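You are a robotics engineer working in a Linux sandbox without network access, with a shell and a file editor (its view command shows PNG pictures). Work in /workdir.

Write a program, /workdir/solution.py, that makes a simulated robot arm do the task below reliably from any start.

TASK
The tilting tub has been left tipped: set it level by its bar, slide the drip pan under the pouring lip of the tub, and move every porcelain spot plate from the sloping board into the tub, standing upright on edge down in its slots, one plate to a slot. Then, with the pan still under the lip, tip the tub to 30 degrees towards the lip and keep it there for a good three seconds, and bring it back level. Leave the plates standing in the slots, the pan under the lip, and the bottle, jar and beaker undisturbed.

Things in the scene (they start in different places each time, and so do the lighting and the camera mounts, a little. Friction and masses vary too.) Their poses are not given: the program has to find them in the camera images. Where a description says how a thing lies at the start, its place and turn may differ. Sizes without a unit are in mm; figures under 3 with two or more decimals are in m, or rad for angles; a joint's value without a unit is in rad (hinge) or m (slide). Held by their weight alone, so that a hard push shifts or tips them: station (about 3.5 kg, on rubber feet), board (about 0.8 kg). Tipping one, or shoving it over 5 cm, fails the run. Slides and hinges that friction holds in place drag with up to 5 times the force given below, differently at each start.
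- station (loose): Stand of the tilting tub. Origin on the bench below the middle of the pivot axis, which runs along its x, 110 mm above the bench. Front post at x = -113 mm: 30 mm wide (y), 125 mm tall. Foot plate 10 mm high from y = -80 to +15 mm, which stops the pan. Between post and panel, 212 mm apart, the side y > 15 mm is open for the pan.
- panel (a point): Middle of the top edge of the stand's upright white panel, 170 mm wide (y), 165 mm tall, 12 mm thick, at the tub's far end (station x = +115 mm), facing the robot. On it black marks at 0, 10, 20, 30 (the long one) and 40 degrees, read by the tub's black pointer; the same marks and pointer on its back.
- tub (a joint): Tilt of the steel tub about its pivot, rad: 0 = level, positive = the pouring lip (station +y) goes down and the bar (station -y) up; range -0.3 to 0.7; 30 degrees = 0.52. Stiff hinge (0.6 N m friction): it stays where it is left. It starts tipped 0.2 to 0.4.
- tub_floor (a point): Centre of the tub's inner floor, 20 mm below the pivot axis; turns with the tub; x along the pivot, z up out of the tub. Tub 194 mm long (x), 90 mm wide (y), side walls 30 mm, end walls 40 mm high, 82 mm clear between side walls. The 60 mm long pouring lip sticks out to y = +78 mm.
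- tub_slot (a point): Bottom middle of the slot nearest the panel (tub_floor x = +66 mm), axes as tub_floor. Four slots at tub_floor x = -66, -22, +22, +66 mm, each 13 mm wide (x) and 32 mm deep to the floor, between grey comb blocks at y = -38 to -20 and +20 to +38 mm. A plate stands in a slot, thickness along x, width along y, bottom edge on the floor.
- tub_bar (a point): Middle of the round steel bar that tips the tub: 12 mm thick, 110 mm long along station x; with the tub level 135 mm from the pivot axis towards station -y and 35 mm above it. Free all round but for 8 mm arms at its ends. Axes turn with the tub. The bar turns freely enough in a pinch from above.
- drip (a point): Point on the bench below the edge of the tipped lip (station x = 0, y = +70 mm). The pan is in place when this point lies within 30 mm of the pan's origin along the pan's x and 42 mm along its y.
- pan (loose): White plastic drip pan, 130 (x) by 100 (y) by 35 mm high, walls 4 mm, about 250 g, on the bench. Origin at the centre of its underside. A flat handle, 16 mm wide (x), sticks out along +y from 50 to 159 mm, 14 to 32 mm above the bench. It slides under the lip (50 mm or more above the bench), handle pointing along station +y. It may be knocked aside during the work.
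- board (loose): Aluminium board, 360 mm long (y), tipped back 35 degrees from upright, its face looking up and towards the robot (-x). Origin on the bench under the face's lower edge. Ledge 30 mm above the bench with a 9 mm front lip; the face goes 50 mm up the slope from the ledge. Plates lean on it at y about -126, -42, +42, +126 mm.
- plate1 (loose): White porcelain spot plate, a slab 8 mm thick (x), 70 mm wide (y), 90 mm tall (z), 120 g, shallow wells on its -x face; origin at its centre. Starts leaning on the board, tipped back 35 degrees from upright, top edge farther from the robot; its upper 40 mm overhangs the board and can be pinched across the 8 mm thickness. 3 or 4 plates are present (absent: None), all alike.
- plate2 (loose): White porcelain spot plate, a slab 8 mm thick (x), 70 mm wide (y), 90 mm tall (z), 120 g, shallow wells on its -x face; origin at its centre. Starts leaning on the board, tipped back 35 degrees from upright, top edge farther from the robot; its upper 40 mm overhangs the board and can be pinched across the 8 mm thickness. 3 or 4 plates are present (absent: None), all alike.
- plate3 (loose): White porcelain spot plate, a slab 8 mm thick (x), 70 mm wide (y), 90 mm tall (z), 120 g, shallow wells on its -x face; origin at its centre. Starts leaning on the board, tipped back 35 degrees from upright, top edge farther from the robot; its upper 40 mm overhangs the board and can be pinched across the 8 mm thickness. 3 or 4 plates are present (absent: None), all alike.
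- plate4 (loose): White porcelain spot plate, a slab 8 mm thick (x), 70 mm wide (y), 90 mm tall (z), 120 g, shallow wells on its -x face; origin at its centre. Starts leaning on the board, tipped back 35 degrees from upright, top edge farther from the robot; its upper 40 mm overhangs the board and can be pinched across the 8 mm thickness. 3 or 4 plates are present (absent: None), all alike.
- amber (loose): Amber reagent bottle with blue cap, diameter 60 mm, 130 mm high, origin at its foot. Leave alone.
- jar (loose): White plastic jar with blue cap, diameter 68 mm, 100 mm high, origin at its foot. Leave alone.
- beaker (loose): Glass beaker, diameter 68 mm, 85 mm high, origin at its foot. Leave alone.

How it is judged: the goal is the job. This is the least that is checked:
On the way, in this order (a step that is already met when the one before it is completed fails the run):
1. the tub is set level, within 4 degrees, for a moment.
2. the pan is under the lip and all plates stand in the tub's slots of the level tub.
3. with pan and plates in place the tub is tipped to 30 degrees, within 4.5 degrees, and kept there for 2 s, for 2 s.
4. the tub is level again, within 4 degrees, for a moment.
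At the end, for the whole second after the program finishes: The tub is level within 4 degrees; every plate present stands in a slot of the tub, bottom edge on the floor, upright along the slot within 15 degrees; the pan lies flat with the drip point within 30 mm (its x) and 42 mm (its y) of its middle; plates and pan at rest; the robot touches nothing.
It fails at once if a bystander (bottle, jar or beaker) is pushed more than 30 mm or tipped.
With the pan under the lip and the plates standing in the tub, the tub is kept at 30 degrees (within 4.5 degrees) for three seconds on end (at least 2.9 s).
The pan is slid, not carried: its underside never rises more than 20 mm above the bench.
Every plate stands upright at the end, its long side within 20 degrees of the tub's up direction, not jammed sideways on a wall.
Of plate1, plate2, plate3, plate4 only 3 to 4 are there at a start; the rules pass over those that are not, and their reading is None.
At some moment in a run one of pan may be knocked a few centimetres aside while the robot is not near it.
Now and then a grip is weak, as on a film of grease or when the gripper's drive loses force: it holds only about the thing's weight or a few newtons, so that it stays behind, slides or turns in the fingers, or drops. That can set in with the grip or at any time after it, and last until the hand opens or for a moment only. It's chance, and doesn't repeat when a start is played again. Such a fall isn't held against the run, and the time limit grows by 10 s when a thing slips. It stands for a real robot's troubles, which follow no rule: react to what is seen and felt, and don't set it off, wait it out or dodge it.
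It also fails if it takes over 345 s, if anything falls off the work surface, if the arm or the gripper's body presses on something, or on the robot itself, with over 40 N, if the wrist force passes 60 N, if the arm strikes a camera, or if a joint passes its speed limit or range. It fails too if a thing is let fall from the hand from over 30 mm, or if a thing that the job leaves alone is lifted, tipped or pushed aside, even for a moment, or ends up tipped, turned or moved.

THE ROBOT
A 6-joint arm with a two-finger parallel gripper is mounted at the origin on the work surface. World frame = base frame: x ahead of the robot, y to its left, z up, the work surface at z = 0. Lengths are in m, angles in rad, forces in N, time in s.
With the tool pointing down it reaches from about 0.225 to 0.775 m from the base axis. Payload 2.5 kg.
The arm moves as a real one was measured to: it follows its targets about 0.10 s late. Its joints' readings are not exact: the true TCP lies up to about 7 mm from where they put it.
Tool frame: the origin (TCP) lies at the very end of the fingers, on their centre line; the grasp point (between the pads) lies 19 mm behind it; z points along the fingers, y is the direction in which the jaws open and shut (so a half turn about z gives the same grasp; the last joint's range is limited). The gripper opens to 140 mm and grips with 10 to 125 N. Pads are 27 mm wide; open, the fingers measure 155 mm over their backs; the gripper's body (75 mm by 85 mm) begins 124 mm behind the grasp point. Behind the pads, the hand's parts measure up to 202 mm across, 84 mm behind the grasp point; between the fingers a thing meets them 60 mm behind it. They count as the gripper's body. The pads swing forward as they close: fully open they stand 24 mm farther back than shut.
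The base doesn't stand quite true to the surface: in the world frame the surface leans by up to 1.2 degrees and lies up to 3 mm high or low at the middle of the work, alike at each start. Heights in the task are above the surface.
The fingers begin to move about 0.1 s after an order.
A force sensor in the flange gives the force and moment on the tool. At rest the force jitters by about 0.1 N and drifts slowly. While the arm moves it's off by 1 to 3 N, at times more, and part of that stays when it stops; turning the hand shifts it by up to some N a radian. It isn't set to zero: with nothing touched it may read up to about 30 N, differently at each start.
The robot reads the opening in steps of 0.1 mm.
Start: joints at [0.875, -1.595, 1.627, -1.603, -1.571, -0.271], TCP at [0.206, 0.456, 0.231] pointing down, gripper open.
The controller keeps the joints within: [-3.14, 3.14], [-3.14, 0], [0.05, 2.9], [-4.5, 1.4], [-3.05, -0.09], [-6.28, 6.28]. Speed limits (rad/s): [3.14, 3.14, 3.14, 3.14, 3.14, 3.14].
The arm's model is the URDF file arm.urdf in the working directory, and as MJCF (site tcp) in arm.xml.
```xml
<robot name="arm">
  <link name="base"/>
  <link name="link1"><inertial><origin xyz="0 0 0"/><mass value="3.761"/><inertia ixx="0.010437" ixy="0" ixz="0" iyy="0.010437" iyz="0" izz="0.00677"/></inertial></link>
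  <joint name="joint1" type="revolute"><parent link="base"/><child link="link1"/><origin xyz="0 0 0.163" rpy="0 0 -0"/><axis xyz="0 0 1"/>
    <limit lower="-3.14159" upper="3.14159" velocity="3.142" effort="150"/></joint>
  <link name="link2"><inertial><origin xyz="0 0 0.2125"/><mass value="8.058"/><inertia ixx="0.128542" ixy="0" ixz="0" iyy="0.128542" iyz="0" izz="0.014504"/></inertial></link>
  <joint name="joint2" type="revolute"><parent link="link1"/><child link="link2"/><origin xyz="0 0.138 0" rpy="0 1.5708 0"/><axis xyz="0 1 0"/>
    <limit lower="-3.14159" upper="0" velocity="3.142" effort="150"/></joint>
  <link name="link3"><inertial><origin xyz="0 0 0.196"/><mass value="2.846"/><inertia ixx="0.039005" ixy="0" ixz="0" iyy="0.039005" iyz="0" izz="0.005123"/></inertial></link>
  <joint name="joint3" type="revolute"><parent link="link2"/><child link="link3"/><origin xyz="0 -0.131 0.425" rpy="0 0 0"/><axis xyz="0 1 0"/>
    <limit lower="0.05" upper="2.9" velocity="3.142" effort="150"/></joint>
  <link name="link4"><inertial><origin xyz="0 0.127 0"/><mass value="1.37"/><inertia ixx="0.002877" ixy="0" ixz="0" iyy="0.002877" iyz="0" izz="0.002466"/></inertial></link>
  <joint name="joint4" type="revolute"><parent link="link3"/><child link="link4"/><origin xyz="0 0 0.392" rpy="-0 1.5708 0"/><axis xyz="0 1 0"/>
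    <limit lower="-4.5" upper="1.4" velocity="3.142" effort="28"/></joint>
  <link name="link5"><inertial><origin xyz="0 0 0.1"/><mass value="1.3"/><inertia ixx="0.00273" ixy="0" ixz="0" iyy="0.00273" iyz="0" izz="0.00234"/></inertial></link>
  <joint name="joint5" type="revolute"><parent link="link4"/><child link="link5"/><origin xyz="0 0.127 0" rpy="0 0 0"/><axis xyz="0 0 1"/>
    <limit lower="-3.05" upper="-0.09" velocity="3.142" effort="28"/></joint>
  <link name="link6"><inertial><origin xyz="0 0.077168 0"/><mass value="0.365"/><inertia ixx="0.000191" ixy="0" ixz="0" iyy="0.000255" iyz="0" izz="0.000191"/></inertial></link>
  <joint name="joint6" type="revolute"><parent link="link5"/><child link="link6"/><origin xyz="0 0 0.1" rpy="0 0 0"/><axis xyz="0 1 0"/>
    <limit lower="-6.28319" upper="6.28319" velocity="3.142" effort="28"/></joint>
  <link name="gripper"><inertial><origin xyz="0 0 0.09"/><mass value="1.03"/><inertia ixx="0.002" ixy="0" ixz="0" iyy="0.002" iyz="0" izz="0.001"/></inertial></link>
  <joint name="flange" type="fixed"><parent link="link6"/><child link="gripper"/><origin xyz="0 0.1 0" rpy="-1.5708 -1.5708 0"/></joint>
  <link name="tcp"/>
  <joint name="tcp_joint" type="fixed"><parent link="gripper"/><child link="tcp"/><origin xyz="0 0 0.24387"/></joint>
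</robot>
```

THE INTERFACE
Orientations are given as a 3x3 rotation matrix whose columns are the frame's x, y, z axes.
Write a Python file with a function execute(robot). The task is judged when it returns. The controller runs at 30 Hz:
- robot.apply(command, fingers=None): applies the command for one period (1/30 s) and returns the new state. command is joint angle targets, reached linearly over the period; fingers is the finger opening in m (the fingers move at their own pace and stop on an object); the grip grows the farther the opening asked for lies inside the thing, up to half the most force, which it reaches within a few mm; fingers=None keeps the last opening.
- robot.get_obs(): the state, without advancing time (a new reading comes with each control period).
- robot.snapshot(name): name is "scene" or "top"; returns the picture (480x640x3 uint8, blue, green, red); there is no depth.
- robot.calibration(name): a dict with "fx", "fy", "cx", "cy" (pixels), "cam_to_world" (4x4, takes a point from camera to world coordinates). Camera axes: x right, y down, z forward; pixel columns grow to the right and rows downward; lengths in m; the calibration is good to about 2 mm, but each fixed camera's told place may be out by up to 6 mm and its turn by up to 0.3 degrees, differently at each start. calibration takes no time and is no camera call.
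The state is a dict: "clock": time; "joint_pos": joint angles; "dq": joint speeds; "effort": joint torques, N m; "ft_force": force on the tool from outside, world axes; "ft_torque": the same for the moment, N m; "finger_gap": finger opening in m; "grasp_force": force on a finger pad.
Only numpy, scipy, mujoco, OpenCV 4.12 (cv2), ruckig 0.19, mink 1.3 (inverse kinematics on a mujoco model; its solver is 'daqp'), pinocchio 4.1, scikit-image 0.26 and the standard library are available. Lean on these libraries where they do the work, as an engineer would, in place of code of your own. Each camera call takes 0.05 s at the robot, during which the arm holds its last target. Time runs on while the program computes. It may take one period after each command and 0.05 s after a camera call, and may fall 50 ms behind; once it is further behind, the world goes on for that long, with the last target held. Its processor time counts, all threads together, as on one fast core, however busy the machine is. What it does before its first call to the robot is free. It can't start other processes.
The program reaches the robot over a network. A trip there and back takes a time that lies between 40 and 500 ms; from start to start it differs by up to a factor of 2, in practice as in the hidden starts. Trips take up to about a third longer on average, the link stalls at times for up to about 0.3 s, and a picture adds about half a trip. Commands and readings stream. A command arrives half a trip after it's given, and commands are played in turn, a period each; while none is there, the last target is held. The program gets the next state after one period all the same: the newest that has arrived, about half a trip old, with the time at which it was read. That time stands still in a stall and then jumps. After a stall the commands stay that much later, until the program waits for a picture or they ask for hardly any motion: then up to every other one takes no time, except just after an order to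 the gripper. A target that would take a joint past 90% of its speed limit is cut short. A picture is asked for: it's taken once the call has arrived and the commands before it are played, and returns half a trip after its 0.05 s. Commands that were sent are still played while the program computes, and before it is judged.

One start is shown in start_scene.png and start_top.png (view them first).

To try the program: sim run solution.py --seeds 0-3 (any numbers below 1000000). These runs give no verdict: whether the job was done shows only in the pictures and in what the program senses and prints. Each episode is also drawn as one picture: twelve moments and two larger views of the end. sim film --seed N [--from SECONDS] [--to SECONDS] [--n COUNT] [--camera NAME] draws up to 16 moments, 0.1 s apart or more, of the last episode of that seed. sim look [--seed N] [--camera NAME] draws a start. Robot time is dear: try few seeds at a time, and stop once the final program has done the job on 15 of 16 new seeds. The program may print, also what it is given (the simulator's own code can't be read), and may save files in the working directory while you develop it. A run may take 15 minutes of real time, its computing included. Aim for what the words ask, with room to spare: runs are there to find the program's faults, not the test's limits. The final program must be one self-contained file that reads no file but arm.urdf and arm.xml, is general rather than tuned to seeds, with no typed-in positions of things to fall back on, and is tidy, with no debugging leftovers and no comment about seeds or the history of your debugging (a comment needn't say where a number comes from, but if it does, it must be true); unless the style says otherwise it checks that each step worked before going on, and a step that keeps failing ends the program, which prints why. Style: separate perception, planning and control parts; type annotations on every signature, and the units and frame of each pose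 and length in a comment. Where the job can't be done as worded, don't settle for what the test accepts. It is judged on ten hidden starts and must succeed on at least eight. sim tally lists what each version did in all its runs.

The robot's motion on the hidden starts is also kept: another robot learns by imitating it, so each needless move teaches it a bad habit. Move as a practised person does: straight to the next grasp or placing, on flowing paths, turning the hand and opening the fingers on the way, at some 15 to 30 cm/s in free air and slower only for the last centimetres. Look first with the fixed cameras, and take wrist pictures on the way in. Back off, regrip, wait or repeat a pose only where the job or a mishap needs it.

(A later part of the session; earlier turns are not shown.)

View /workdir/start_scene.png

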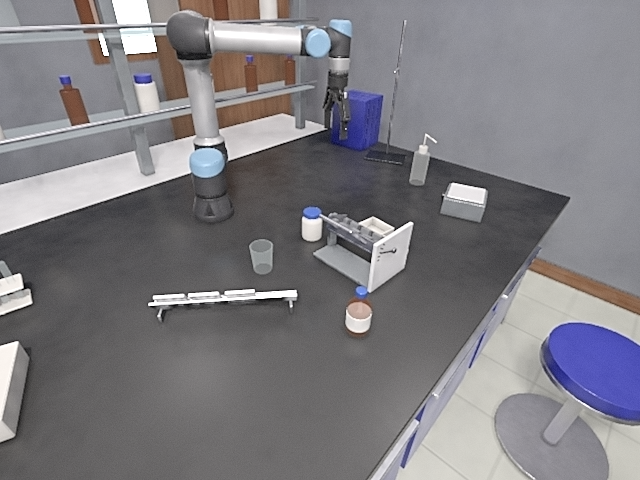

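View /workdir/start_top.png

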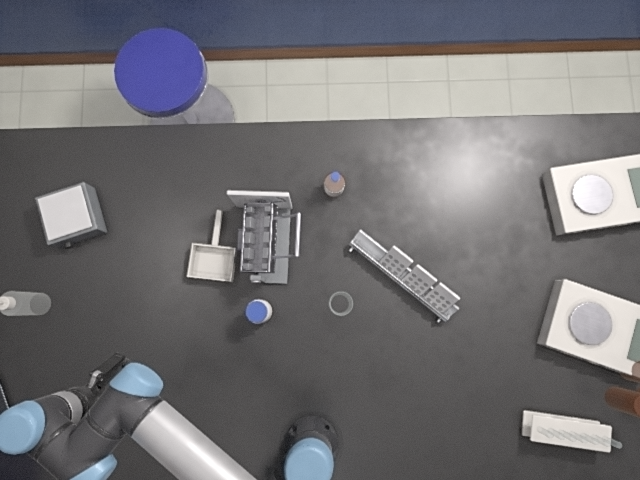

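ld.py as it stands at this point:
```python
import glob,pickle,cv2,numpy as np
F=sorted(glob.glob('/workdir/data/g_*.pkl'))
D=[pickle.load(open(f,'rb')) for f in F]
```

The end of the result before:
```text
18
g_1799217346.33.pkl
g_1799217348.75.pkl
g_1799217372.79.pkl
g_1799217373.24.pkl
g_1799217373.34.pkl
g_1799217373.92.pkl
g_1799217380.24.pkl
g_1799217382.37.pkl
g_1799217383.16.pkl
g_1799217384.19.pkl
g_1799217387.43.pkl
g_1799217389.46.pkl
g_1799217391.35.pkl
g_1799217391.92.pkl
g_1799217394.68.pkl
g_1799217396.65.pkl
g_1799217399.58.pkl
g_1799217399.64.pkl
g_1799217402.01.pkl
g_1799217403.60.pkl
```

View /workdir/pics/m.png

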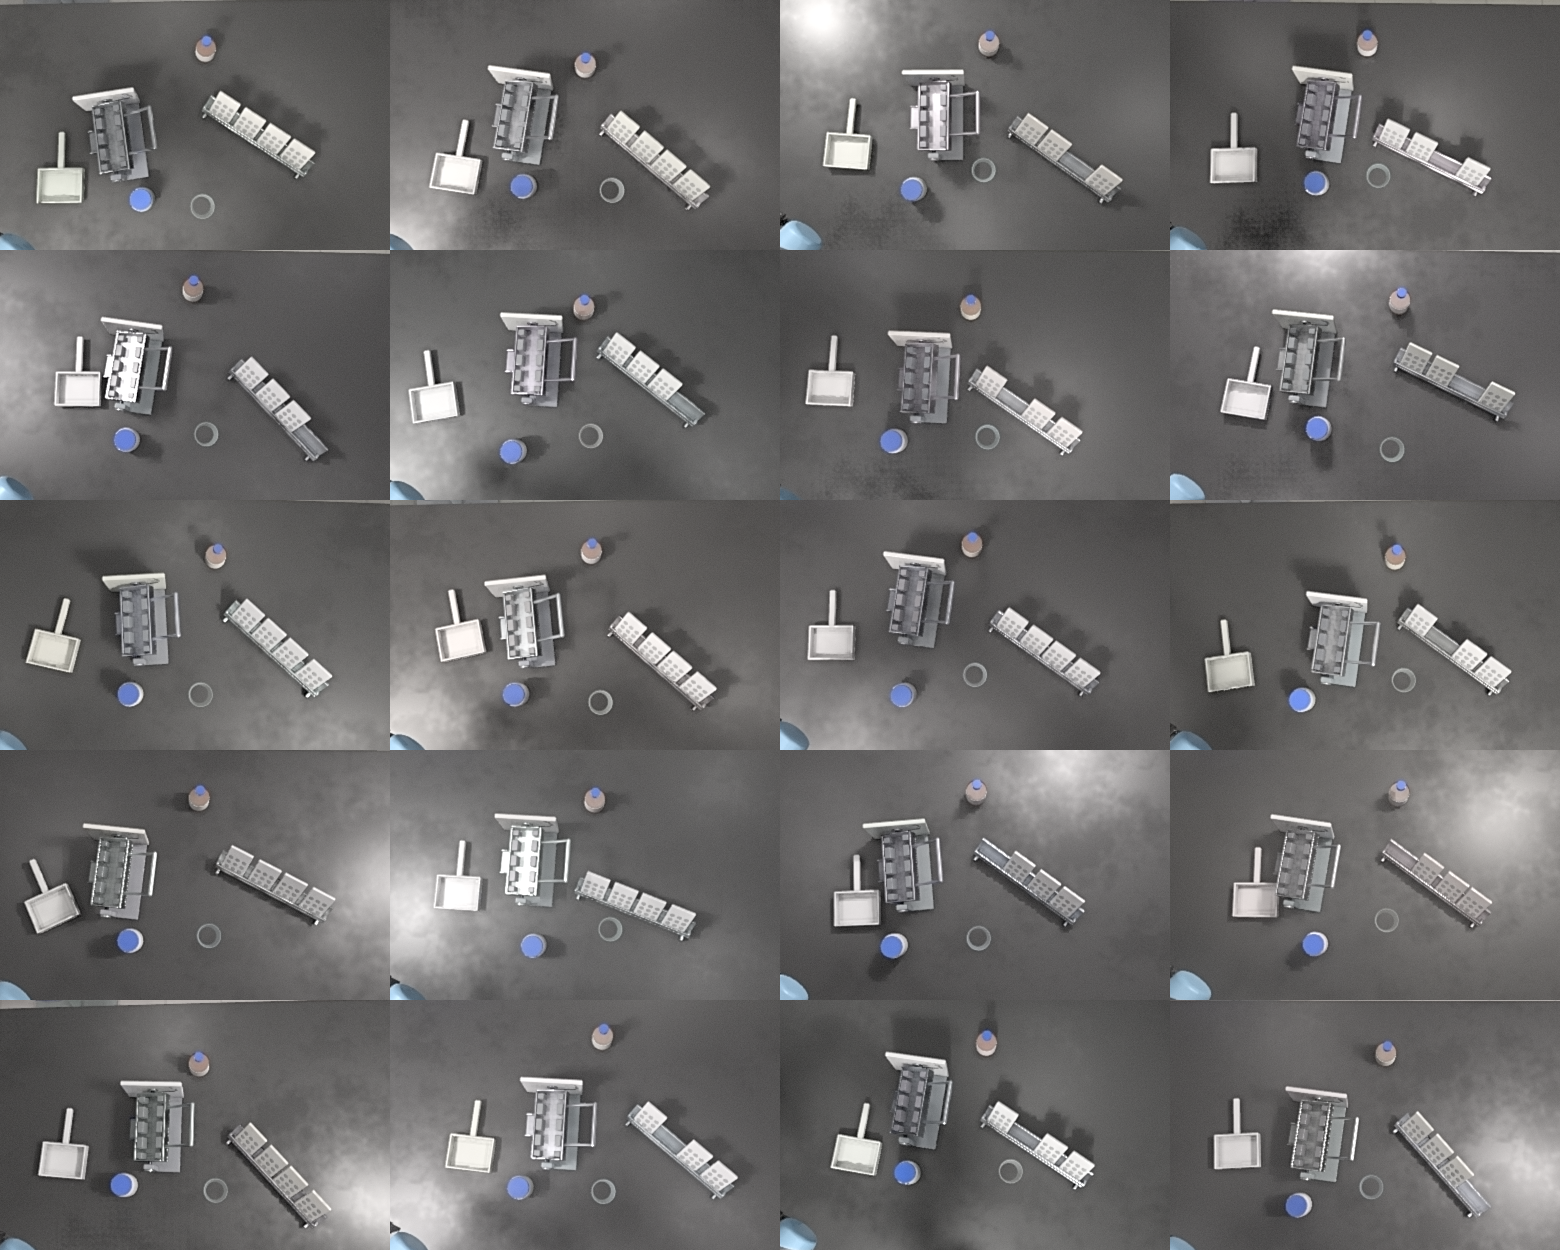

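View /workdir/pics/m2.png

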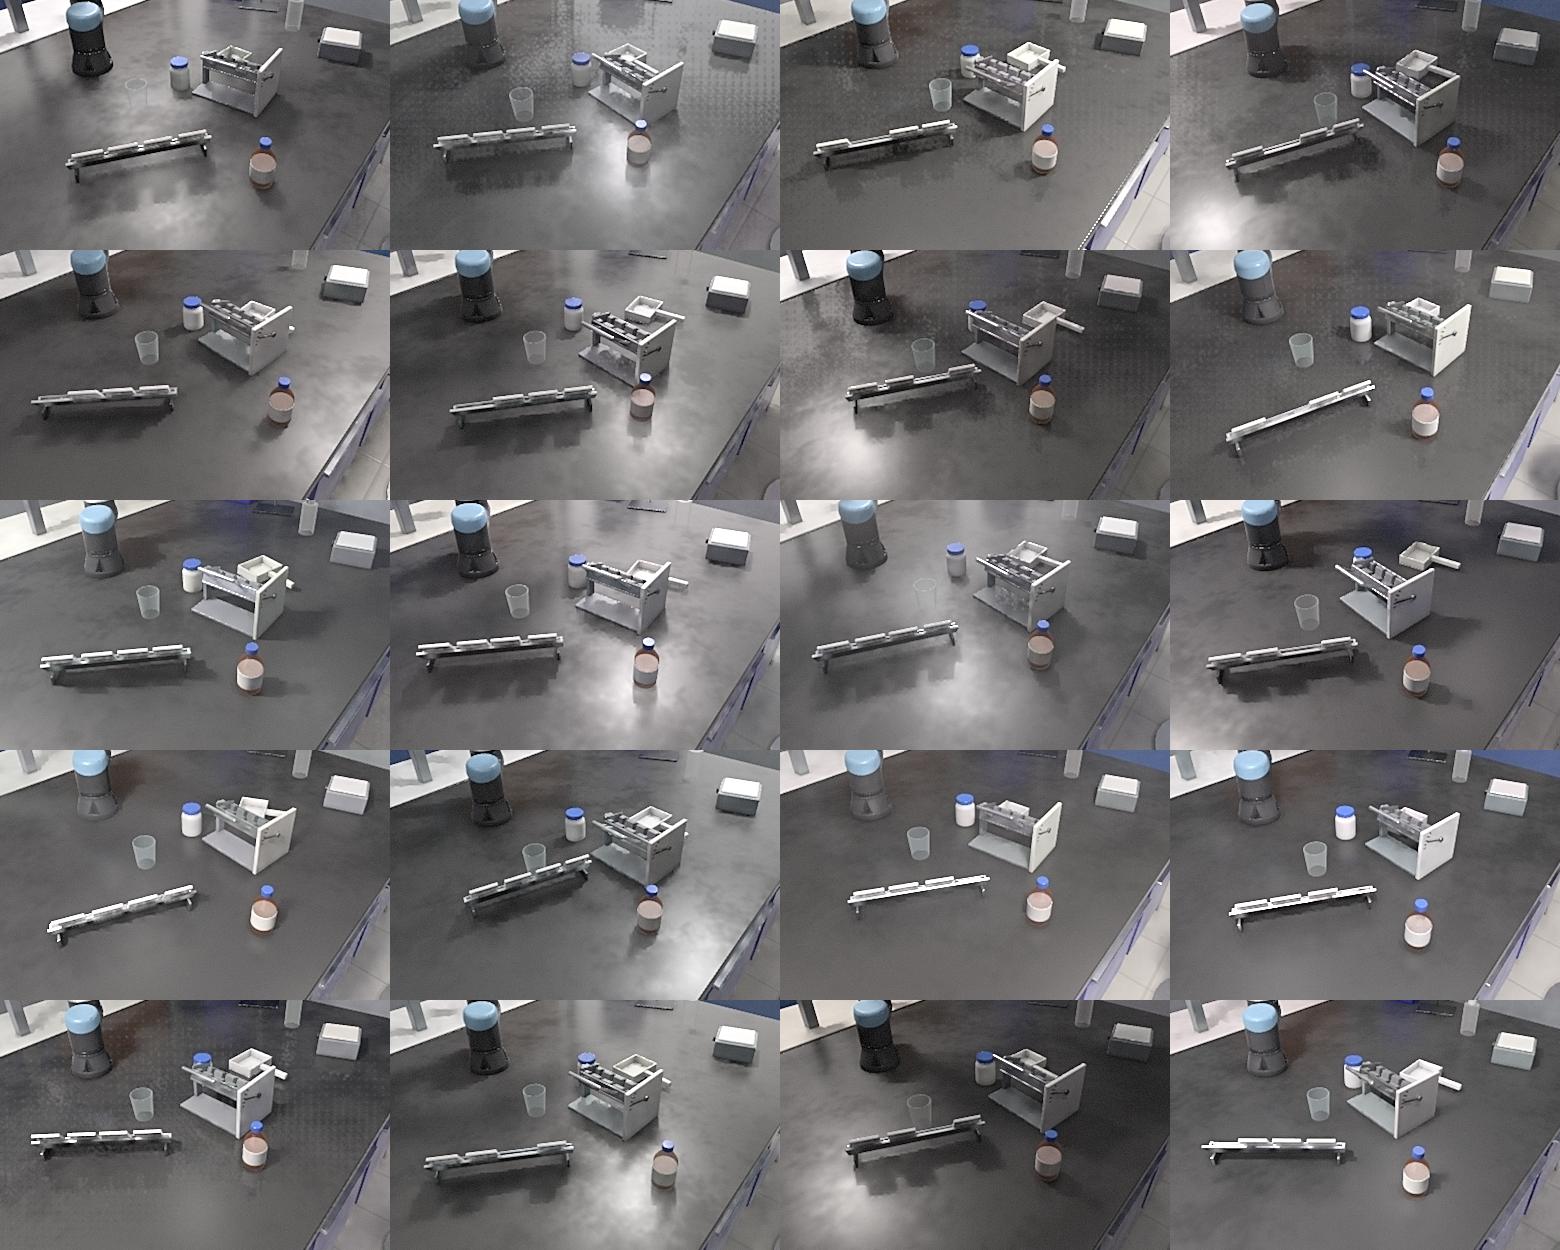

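```bash
cd /workdir; python -c "
from ld import *
def z(im,x,y,w,h,s): return cv2.resize(im[y:y+h,x:x+w],None,fx=s,fy=s,interpolation=cv2.INTER_CUBIC)
a=[z(D[i]['top'],160,180,160,140,5) for i in (0,2,13,17)]
cv2.imwrite('pics/m.png',np.vstack([np.hstack(a[:2]),np.hstack(a[2:])]))
a=[z(D[i]['scene'],290,180,130,115,6) for i in (0,2,7,15)]
cv2.imwrite('pics/m2.png',np.vstack([np.hstack(a[:2]),np.hstack(a[2:])]))
a=[z(D[i]['top'],310,210,160,130,5) for i in (0,2)]
b=[z(D[i]['scene'],135,255,160,80,5) for i in (0,2)]
cv2.imwrite('pics/m3.png',np.vstack([np.hstack(a),np.hstack(b)]))
print(np.std(D[0]['top'].astype(float)-D[0]['top2']))
"
```

View /workdir/pics/m.png

View /workdir/pics/m2.png

View /workdir/pics/m3.png

```text
2.744384187610873
```

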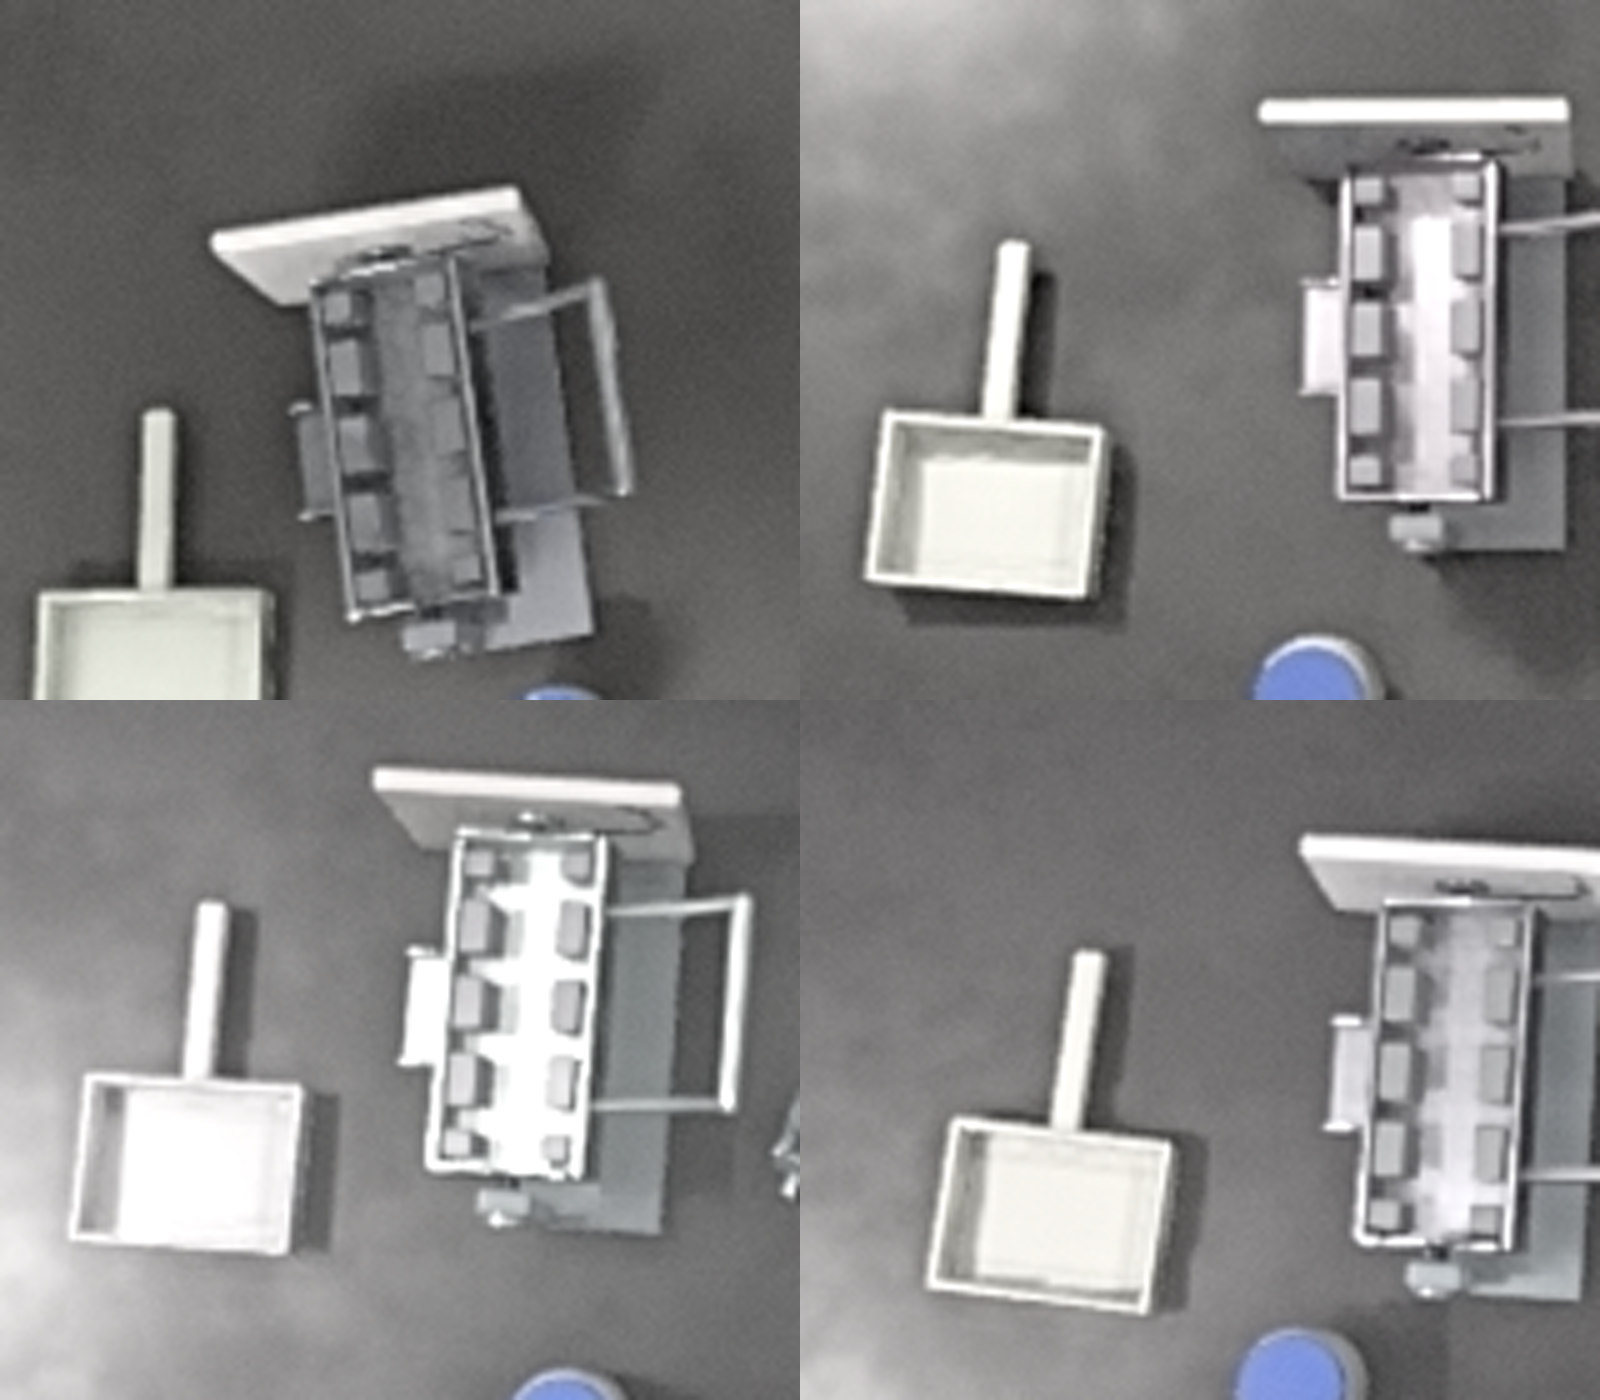

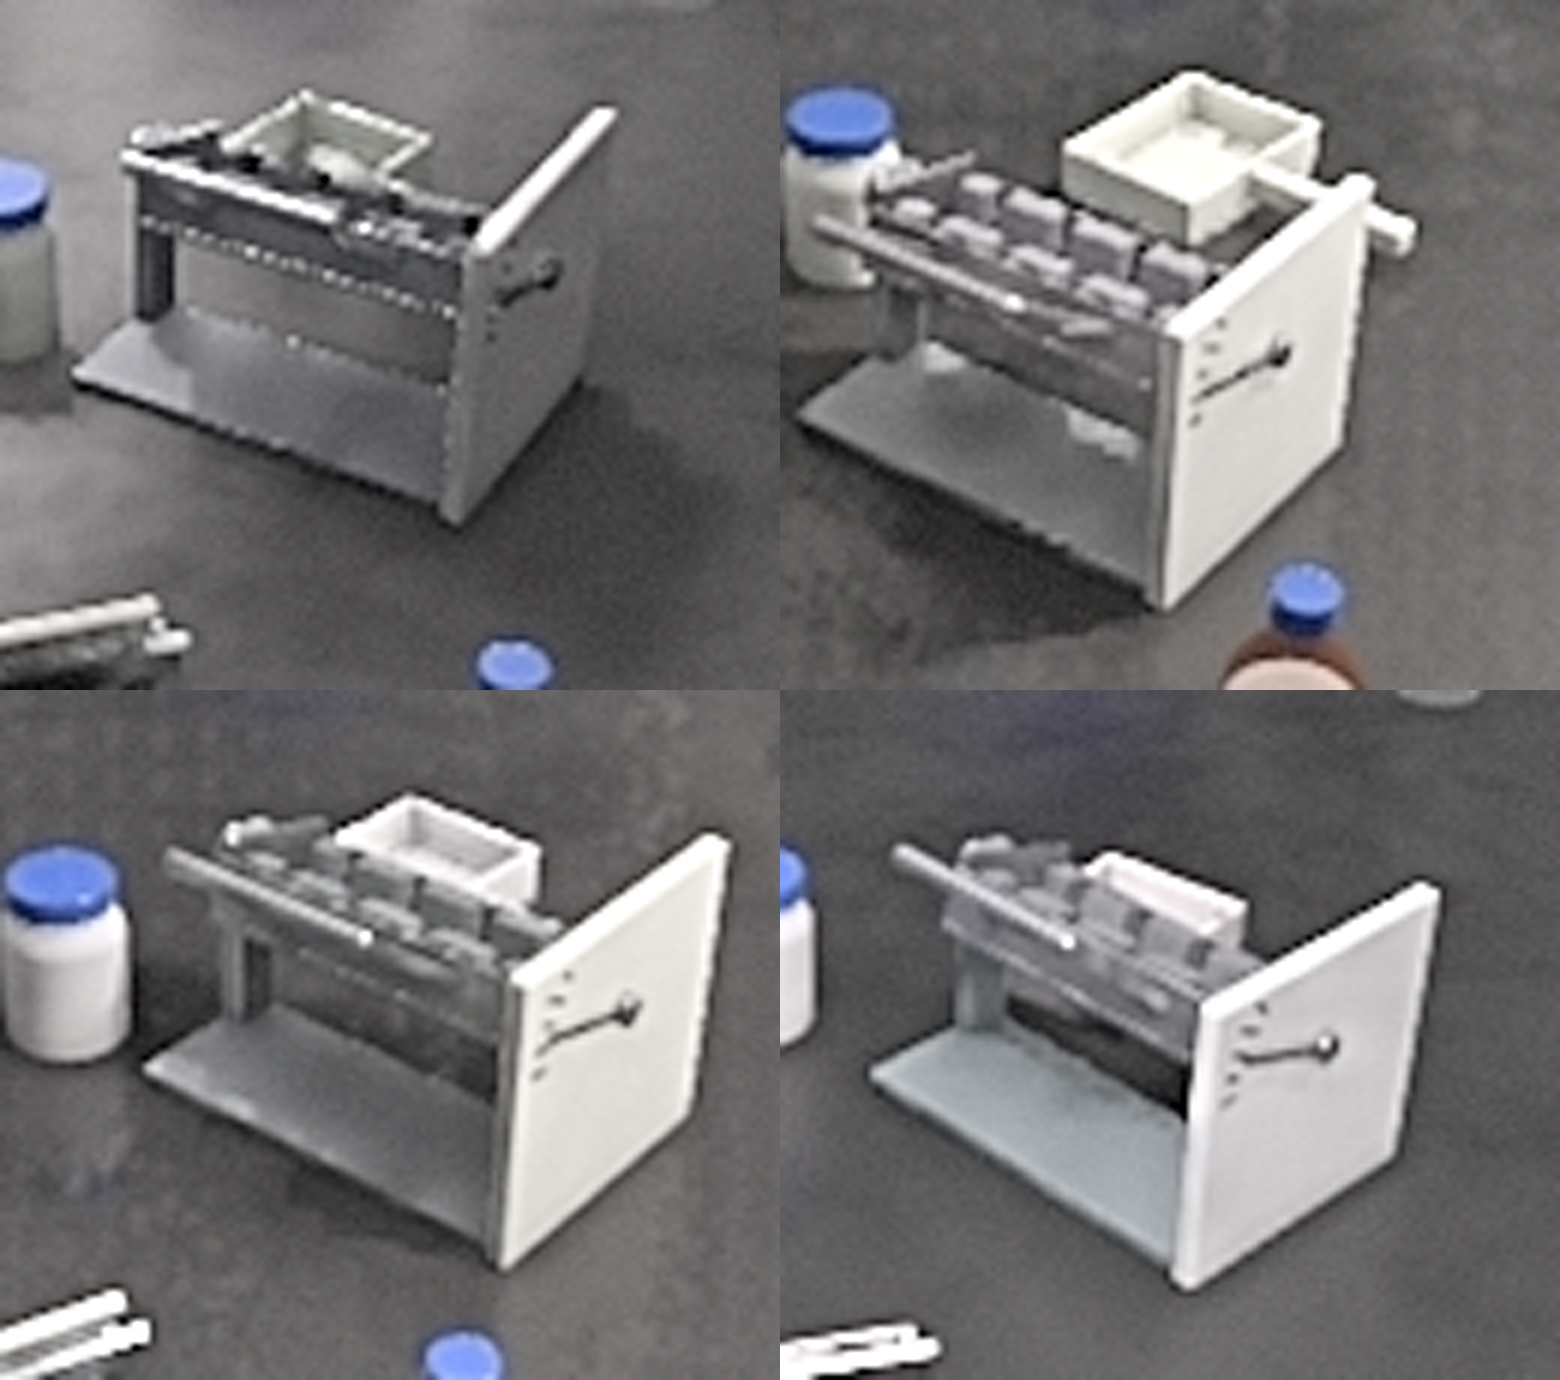

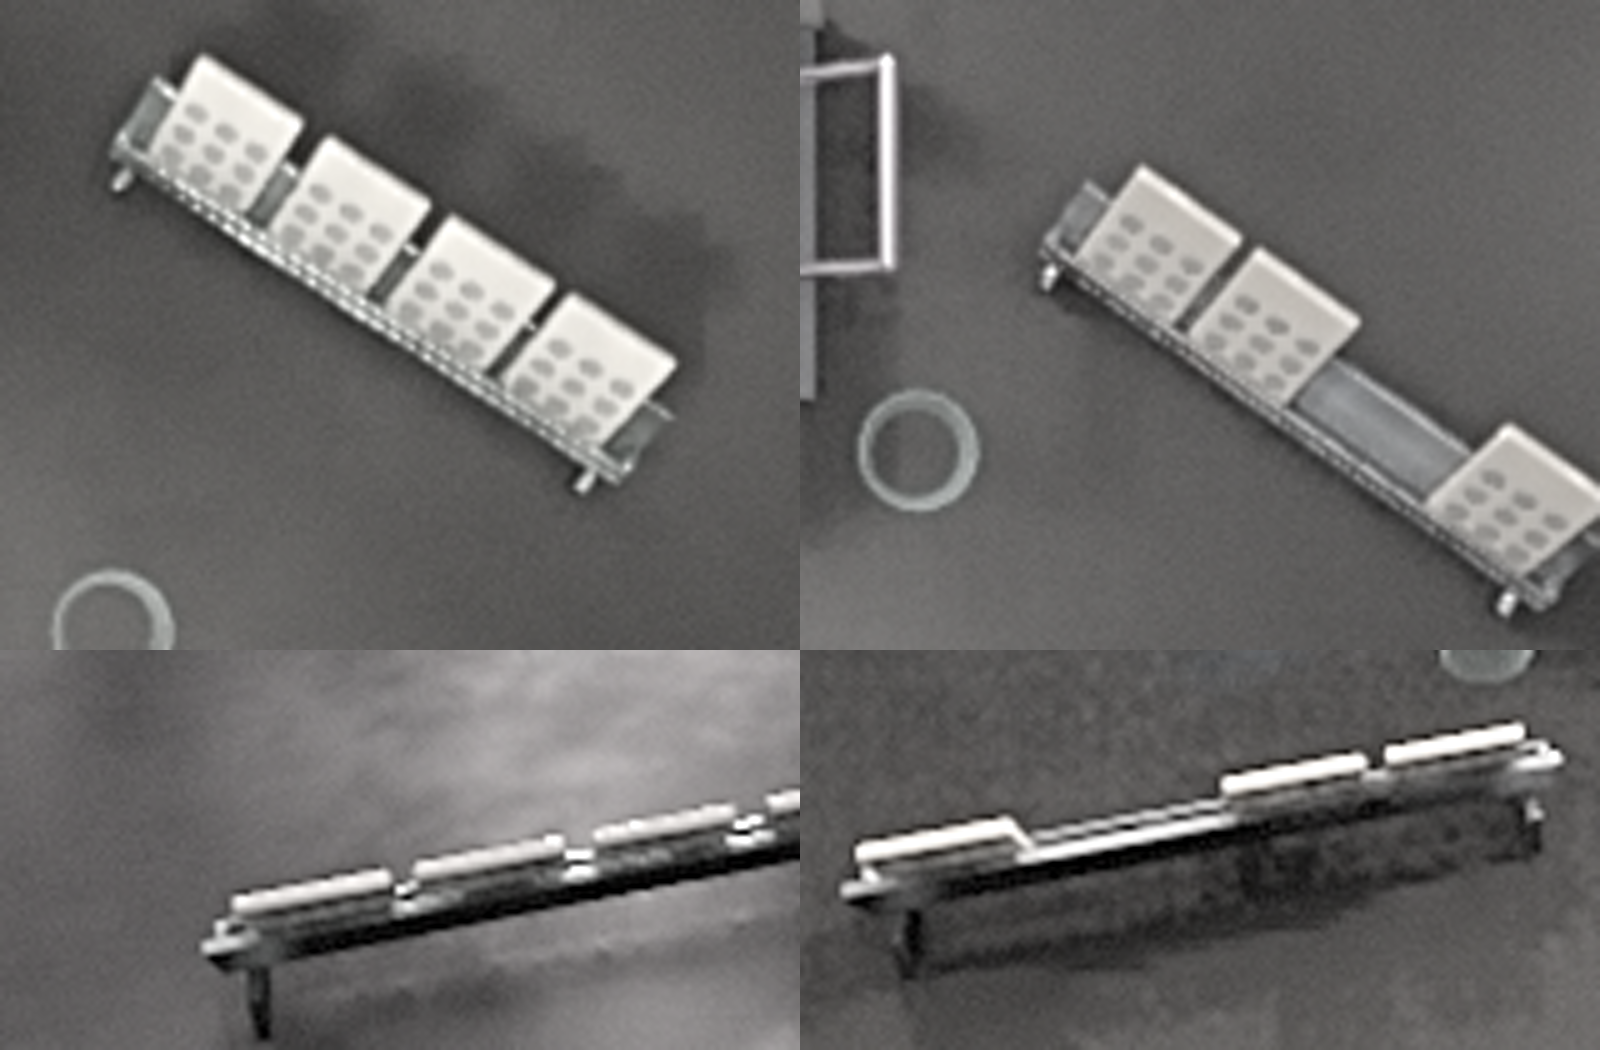

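```bash
cd /workdir; cat > det.py <<'E'
import numpy as np, cv2, time
from ld import D
from scipy.spatial.transform import Rotation as Rot
def K(c): return np.array([[c['fx'],0,c['cx']],[0,c['fy'],c['cy']],[0,0,1]])
def proj(c,P):
    T=c['cam_to_world']; q=(P-T[:3,3])@T[:3,:3]
    return q[:,:2]/q[:,2:]*[c['fx'],c['fy']]+[c['cx'],c['cy']]
G=0.004
xs=np.arange(0.0,0.86,G); ys=np.arange(-0.7,0.7,G)
def ortho(img,c,h):
    X,Y=np.meshgrid(xs,ys,indexing='ij')
    uv=proj(c,np.c_[X.ravel(),Y.ravel(),np.full(X.size,h)]).astype(np.float32).reshape(*X.shape,2)
    g=np.log(img.min(2).astype(np.float32)+10)
    return cv2.remap(cv2.GaussianBlur(g,(0,0),0.7),uv,None,cv2.INTER_LINEAR)
def search(img,c,h,polys,yaws,n=3):
    g=ortho(img,c,h)
    gx=cv2.Sobel(g,cv2.CV_32F,0,1)/8; gy=cv2.Sobel(g,cv2.CV_32F,1,0)/8
    m=np.hypot(gx,gy)+0.08; F=np.dstack([gx/m,gy/m])
    P=[];N=[]
    for a,b in polys:
        a=np.array(a)/1e3;b=np.array(b)/1e3;L=np.linalg.norm(b-a);k=int(L/G)
        P.append(a+(b-a)*((np.arange(k)+.5)/k)[:,None]); t=(b-a)/L; N.append(np.tile([-t[1],t[0]],(k,1)))
    P=np.vstack(P);N=np.vstack(N); R=int(np.linalg.norm(P,axis=1).max()/G)+2
    S=[]
    for y in yaws:
        M=np.array([[np.cos(y),-np.sin(y)],[np.sin(y),np.cos(y)]])
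        k=np.zeros((2*R+1,2*R+1,2),np.float32); ij=np.rint(P@M.T/G).astype(int)+R
        np.add.at(k,(ij[:,0],ij[:,1]),N@M.T/len(P))
        S.append(cv2.filter2D(F[...,0],-1,k[...,0])+cv2.filter2D(F[...,1],-1,k[...,1]))
    S=np.array(S); B=S.max(0); A=S.argmax(0)
    X,Y=np.meshgrid(xs,ys,indexing='ij'); B[(np.hypot(X,Y)>0.8)|(np.hypot(X,Y)<0.225)]=0
    out=[]
    for _ in range(n):
        i,j=np.unravel_index(B.argmax(),B.shape); out.append((xs[i],ys[j],np.degrees(yaws[A[i,j]]),B[i,j])); B[np.hypot(X-xs[i],Y-ys[j])<0.05]=0
    return np.array(out)
def loop(p): return list(zip(p,p[1:]+p[:1]))
pan=loop([(-65,-50),(65,-50),(65,50),(8,50),(8,159),(-8,159),(-8,50),(-65,50)])
panel=loop([(-6,-85),(6,-85),(6,85),(-6,85)])
plate=[((-55,-35),(3,-35)),((3,-35),(3,35)),((3,35),(-55,35))]
if __name__=="__main__":
  np.set_printoptions(precision=3,suppress=True,linewidth=200)
  for d in D:
    t=time.process_time()
    a=search(d['top'],d['top_cal'],0.033,pan,np.radians(np.arange(0,360,5)),2)
    b=search(d['top'],d['top_cal'],0.165,panel,np.radians(np.arange(-90,90,4)),3)
    c=search(d['top'],d['top_cal'],0.104,plate,np.radians(np.arange(0,360,8)),6)
    print('pan',a.ravel(),'panel',b.ravel(),time.process_time()-t); print('   ',c.ravel())
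E
python det.py
```

```text
pan [  0.384   0.368 270.      0.689   0.46    0.084 275.      0.392] panel [  0.628   0.216   6.      0.683   0.512   0.076 -82.      0.565   0.564   0.08  -82.      0.51 ] 13.971010489000001
    [  0.528  -0.28  320.      0.791   0.48   -0.344 320.      0.791   0.572  -0.212 320.      0.766   0.06   -0.56   72.      0.744   0.62   -0.14  328.      0.743   0.472  -0.236 144.      0.7  ]
pan [  0.42    0.328 260.      0.73    0.492   0.048 265.      0.406] panel [  0.692   0.124 -10.      0.687   0.544   0.032  82.      0.606   0.596   0.024  78.      0.521] 9.684859556
    [  0.456  -0.308 312.      0.745   0.512  -0.244 320.      0.74    0.056  -0.592  80.      0.732   0.568  -0.18  320.      0.731   0.404  -0.32   40.      0.702   0.452  -0.256  48.      0.692]
pan [  0.456   0.356 265.      0.706   0.572   0.056   0.      0.415] panel [  0.668   0.088   2.      0.77    0.584  -0.036 -90.      0.556   0.668   0.14    2.      0.519] 11.644542045000001
    [  0.54   -0.164  56.      0.746   0.504  -0.216 232.      0.729   0.064  -0.576  72.      0.725   0.436   0.272 264.      0.721   0.504  -0.276 320.      0.72    0.448  -0.232 144.      0.684]
pan [  0.436   0.36  270.      0.689   0.676   0.072  85.      0.353] panel [  0.404  -0.272 -26.      0.655   0.692   0.088  -6.      0.633   0.428  -0.224 -26.      0.587] 12.094163672
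    [  0.552  -0.132 336.      0.777   0.5    -0.168  64.      0.742   0.056  -0.568  80.      0.722   0.432  -0.308  56.      0.702   0.472  -0.224 248.      0.697   0.448  -0.356 328.      0.69 ]
pan [  0.52    0.296 270.      0.651   0.548   0.164   0.      0.413] panel [ 0.688  0.124 -6.     0.773  0.544  0.028 82.     0.625  0.596  0.02  82.     0.554] 12.221701353000007
    [  0.524  -0.3   312.      0.806   0.584  -0.24  312.      0.79    0.464  -0.312  40.      0.785   0.068  -0.568  80.      0.752   0.416  -0.348 216.      0.741   0.512   0.06  176.      0.731]
pan [  0.476   0.4   280.      0.686   0.612   0.04   90.      0.352] panel [ 0.696  0.096 -6.     0.671  0.164  0.544 54.     0.562  0.552 -0.02  86.     0.518] 11.903241592
    [  0.584  -0.236 320.      0.809   0.532  -0.296 320.      0.792   0.64   -0.172 320.      0.773   0.06   -0.564  80.      0.723   0.484  -0.252 136.      0.689   0.536  -0.192 136.      0.687]
pan [  0.52    0.376 270.      0.697   0.644  -0.004  90.      0.36 ] panel [  0.656   0.096  -2.      0.698   0.436  -0.176 -34.      0.589   0.52   -0.008  86.      0.585] 10.835587025999999
    [  0.56   -0.12  328.      0.726   0.468  -0.252 320.      0.725   0.528   0.412  88.      0.72    0.412  -0.28   48.      0.689   0.524   0.292 264.      0.686   0.372  -0.336 240.      0.686]
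pan [  0.48    0.324 260.      0.745   0.508   0.052 265.      0.377] panel [ 0.704  0.144 -6.     0.749  0.604  0.032 86.     0.567  0.536  0.068 86.     0.54 ] 9.641416892999999
    [  0.064  -0.572  80.      0.757   0.448   0.244 264.      0.741   0.628  -0.188 336.      0.693   0.592  -0.264 328.      0.675   0.468   0.364  80.      0.671   0.532  -0.228 152.      0.667]
pan [  0.472   0.352 260.      0.727   0.568   0.272  80.      0.364] panel [  0.672   0.108   6.      0.677   0.588  -0.012 -86.      0.546   0.536  -0.016 -86.      0.484] 9.955268388000007
    [  0.604  -0.232 320.      0.737   0.548  -0.296 312.      0.732   0.496  -0.356 312.      0.727   0.052  -0.596  80.      0.707   0.504  -0.248 136.      0.675   0.44   -0.376  40.      0.667]
pan [  0.532   0.332 280.      0.764   0.608   0.088  95.      0.412] panel [  0.68    0.144   6.      0.704   0.556   0.02  -86.      0.584   0.608   0.024 -82.      0.555] 13.256185114000004
    [  0.568  -0.196 320.      0.787   0.504  -0.26  312.      0.783   0.452  -0.316 312.      0.769   0.396  -0.336  40.      0.749   0.068  -0.568  80.      0.726   0.348  -0.376 216.      0.714]
pan [  0.472   0.376 270.      0.655   0.688   0.012  85.      0.386] panel [ 0.708  0.116 -6.     0.668  0.604  0.008 82.     0.565  0.552  0.016 82.     0.536] 13.592719385999999
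    [  0.512  -0.252 320.      0.773   0.468  -0.316 320.      0.761   0.56   -0.18  328.      0.739   0.064  -0.568  72.      0.733   0.424  -0.384 320.      0.73    0.504  -0.144 144.      0.666]
pan [  0.416   0.376 280.      0.714   0.504  -0.02  350.      0.359] panel [  0.616   0.048 -10.      0.676   0.464  -0.06   82.      0.542   0.472   0.344 -82.      0.482] 10.866710933000007
    [  0.48   -0.348 320.      0.791   0.58   -0.212 320.      0.768   0.056  -0.576  72.      0.712   0.528  -0.172 144.      0.706   0.428  -0.412 312.      0.705   0.428  -0.3   136.      0.683]
pan [  0.46    0.372 295.      0.763   0.48    0.172 265.      0.393] panel [ 0.668  0.172 -6.     0.798  0.52   0.068 82.     0.599  0.572  0.06  86.     0.573] 10.591314189999991
    [  0.056  -0.588  80.      0.728   0.576  -0.264 328.      0.696   0.616  -0.188 328.      0.662   0.54   -0.336 328.      0.662   0.468   0.288 296.      0.647   0.516  -0.228 152.      0.639]
pan [  0.508   0.344 265.      0.614   0.564   0.148 355.      0.374] panel [ 0.704  0.124 -6.     0.713  0.604  0.004 86.     0.54   0.7    0.072 -2.     0.518] 10.23394213100002
    [  0.512  -0.16  336.      0.764   0.48   -0.236 336.      0.74    0.54   -0.08  336.      0.733   0.444  -0.316 328.      0.717   0.068  -0.568  80.      0.704   0.456  -0.132 152.      0.703]
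pan [  0.432   0.296 275.      0.76    0.484   0.048 275.      0.392] panel [  0.66    0.176   6.      0.787   0.528  -0.136 -34.      0.603   0.508  -0.272 -34.      0.585] 10.170622065999993
    [  0.412   0.34   96.      0.73    0.42    0.22  272.      0.71    0.064  -0.568  72.      0.705   0.484  -0.268 232.      0.678   0.532  -0.2   232.      0.662   0.48    0.2    96.      0.658]
pan [  0.468   0.3   270.      0.708   0.48    0.076 260.      0.367] panel [  0.676   0.148 -10.      0.741   0.544   0.052  82.      0.575   0.508  -0.192 -38.      0.563] 9.46034051700002
    [  0.06   -0.568  80.      0.726   0.416   0.308 184.      0.659   0.452   0.344  88.      0.613   0.624   0.076 352.      0.612   0.508   0.092 168.      0.606   0.488   0.308   0.      0.597]
pan [  0.472   0.36  265.      0.685   0.66    0.064  90.      0.377] panel [  0.668   0.08   -2.      0.755   0.572  -0.032  86.      0.575   0.484  -0.244 -50.      0.573] 9.434149521000023
    [  0.488  -0.212 224.      0.742   0.536  -0.172  40.      0.725   0.048  -0.6    80.      0.708   0.424  -0.264 216.      0.703   0.46    0.008 264.      0.687   0.368  -0.268 128.      0.685]
pan [  0.456   0.316 265.      0.653   0.612   0.04  175.      0.373] panel [ 0.648  0.068 -2.     0.721  0.164  0.532 54.     0.513  0.508 -0.048 86.     0.508] 10.871057357000012
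    [  0.584  -0.228 320.      0.752   0.476  -0.352 312.      0.751   0.42   -0.42  312.      0.725   0.06   -0.564  72.      0.702   0.592  -0.016   0.      0.655   0.532  -0.228 224.      0.644]
pan [  0.44    0.324 260.      0.746   0.432  -0.252 330.      0.355] panel [  0.704   0.136  -6.      0.679   0.452  -0.184 -34.      0.6     0.424  -0.228 -34.      0.587] 11.104708570000014
    [  0.576  -0.124 328.      0.798   0.488  -0.264 320.      0.757   0.44   -0.336 320.      0.751   0.064  -0.568  80.      0.735   0.46    0.364  80.      0.715   0.44    0.24  264.      0.708]
pan [  0.492   0.328 275.      0.706   0.608   0.276  95.      0.372] panel [ 0.644  0.084 -6.     0.762  0.524  0.132 82.     0.616  0.54  -0.028 82.     0.56 ] 11.797554227000006
    [  0.064  -0.588  80.      0.727   0.512  -0.232  40.      0.671   0.572  -0.224 312.      0.664   0.464  -0.272 216.      0.643   0.468   0.372  96.      0.621   0.476   0.244 272.      0.618]
```

```bash
cd /workdir; cat > perc.py <<'E'
from __future__ import annotations
import cv2, mujoco, numpy as np
from dataclasses import dataclass, field
from typing import Callable
from scipy.ndimage import map_coordinates
cv2.setNumThreads(1)
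Array=np.ndarray
MM=1e-3
def pose(p=(0,0,0), rotvec=(0,0,0)):
    T=np.eye(4); T[:3,:3]=cv2.Rodrigues(np.array(rotvec,float))[0]; T[:3,3]=p; return T
def carry(T,P): return P@T[:3,:3].T+T[:3,3]
LEAN=np.radians(35)
# boxes: x0,x1,y0,y1,z0,z1, white
SHAPES={
 'station':[(109,121,-85,85,0,165,1),(-123,109,-80,15,0,10,0),(-123,-103,-15,15,10,125,0)],
 'tub':[(-97,97,-45,45,-24,10,0),(-97,-93,-45,45,10,20,0),(93,97,-45,45,10,20,0),(-30,30,45,78,6,12,0),(-55,55,-140,-130,30,40,0)],
 'pan':[(-65,65,-50,50,0,35,1),(-8,8,50,159,14,32,1)],
}
for i in range(4): SHAPES[f'plate{i}']=[(-4,4,-35,35,-45,45,1)]
class Belief:
    def __init__(s): s.ix={}; s.mean=np.zeros(0); s.cov=np.zeros((0,0))
    def start(s,name,mean,sigma):
        n=len(mean)
        if name not in s.ix:
            s.ix[name]=np.arange(len(s.mean),len(s.mean)+n); s.mean=np.pad(s.mean,(0,n)); s.cov=np.pad(s.cov,(0,n))
        i=s.ix[name]; s.mean[i]=mean; s.cov[i,:]=0; s.cov[:,i]=0; s.cov[i,i]=np.square(sigma)
    def __getitem__(s,n): return s.mean[s.ix[n]]
    def sd(s,n): return np.sqrt(np.diag(s.cov)[s.ix[n]])
class Cam:
    def __init__(s,name,c): s.name=name; s.f=np.array([c['fx'],c['fy']]); s.c=np.array([c['cx'],c['cy']]); s.T=np.array(c['cam_to_world'])
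    def pose(s,b): e=b[s.name]; return s.T@pose(e[:3],e[3:6])
    def project(s,b,P):
        T=s.pose(b); q=(P-T[:3,3])@T[:3,:3]; return q[:,:2]/q[:,2:]*s.f+s.c
    def rays(s,b,uv):
        T=s.pose(b); d=np.c_[(uv-s.c)/s.f,np.ones(len(uv))]@T[:3,:3].T; return T[:3,3],d/np.linalg.norm(d,axis=1)[:,None]
    def drop(s,b,uv,h):
        o,d=s.rays(b,uv); return o+d*((h-o[2])/d[:,2:])
E
python - <<'E'
import sys; sys.path.insert(0,'/workdir')
import time,cv2,mujoco,numpy as np
from ld import D
cv2.setNumThreads(1)
print(mujoco.__version__, mujoco.mj_multiRay.__doc__)
g=D[12]['top'].min(2)
t=time.process_time(); L=cv2.createLineSegmentDetector().detect(g)[0][:,0]; print(time.process_time()-t,len(L))
t=time.process_time(); a=np.random.rand(300,300); [a@a for _ in range(10)]; print(time.process_time()-t)
t=time.process_time(); sum(range(10**7)); print(time.process_time()-t)
o=cv2.resize(D[12]['top'],None,fx=3,fy=3)
for x0,y0,x1,y1 in L: 
    if np.hypot(x1-x0,y1-y0)>9: cv2.arrowedLine(o,(int(x0*3+1),int(y0*3+1)),(int(x1*3+1),int(y1*3+1)),(0,0,255),1)
cv2.imwrite('/workdir/pics/m.png',o[400:1100,400:1600])
np.set_printoptions(linewidth=200)
print(D[2]['top'][194:214,270:274,1].T); print(D[2]['top'][238:242,193:210,1])
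E
```

View /workdir/pics/m.png

```text
3.10.0 mj_multiRay(m: mujoco._structs.MjModel, d: mujoco._structs.MjData, pnt: typing.Annotated[numpy.typing.NDArray[numpy.float64], "[3, 1]"], vec: typing.Annotated[numpy.typing.NDArray[numpy.float64], "[m, 1]"], geomgroup: typing.Annotated[numpy.typing.NDArray[numpy.uint8], "[6, 1]"] | None, flg_static: bool, bodyexclude: typing.SupportsInt | typing.SupportsIndex, geomid: typing.Annotated[numpy.typing.NDArray[numpy.int32], "[m, 1]", "flags.writeable"], dist: typing.Annotated[numpy.typing.NDArray[numpy.float64], "[m, 1]", "flags.writeable"], normal: typing.Annotated[numpy.typing.NDArray[numpy.float64], "[m, 1]", "flags.writeable"] | None, nray: typing.SupportsInt | typing.SupportsIndex, cutoff: typing.SupportsFloat | typing.SupportsIndex) -> None

Intersect multiple rays emanating from a single point, compute normals if given. Similar semantics to mj_ray, but vec, normal and dist are arrays. Geoms further than cutoff are ignored.

0.03048158699999992 380
0.15811520000000012
0.590100206
[[107 109 106 102  90 140 230 255 255 255 169 110 108 106 101 106 106 107  86  57]
 [110 104 107  99  98 139 230 255 255 255 168 107 105 107 105 107 113 106  89  65]
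 [112 103 107 100  93 140 229 255 255 255 169 110 116 112 116 105 108 109  91  79]
 [109 104 106 102  93 139 230 255 255 255 170 117 119 114 116 110 105 105  91  85]]
[[129 127 118 111  99 136 226 255 255 255 255 197 113  30  29  44  58]
 [126 124 117 107 102 154 246 255 255 255 253 178 104  35  27  44  58]
 [123 121 114 108  94 159 253 255 255 255 248 172 101  33  28  47  55]
 [122 119 111 102  97 165 255 255 255 255 243 160  83  29  41  49  59]]
```

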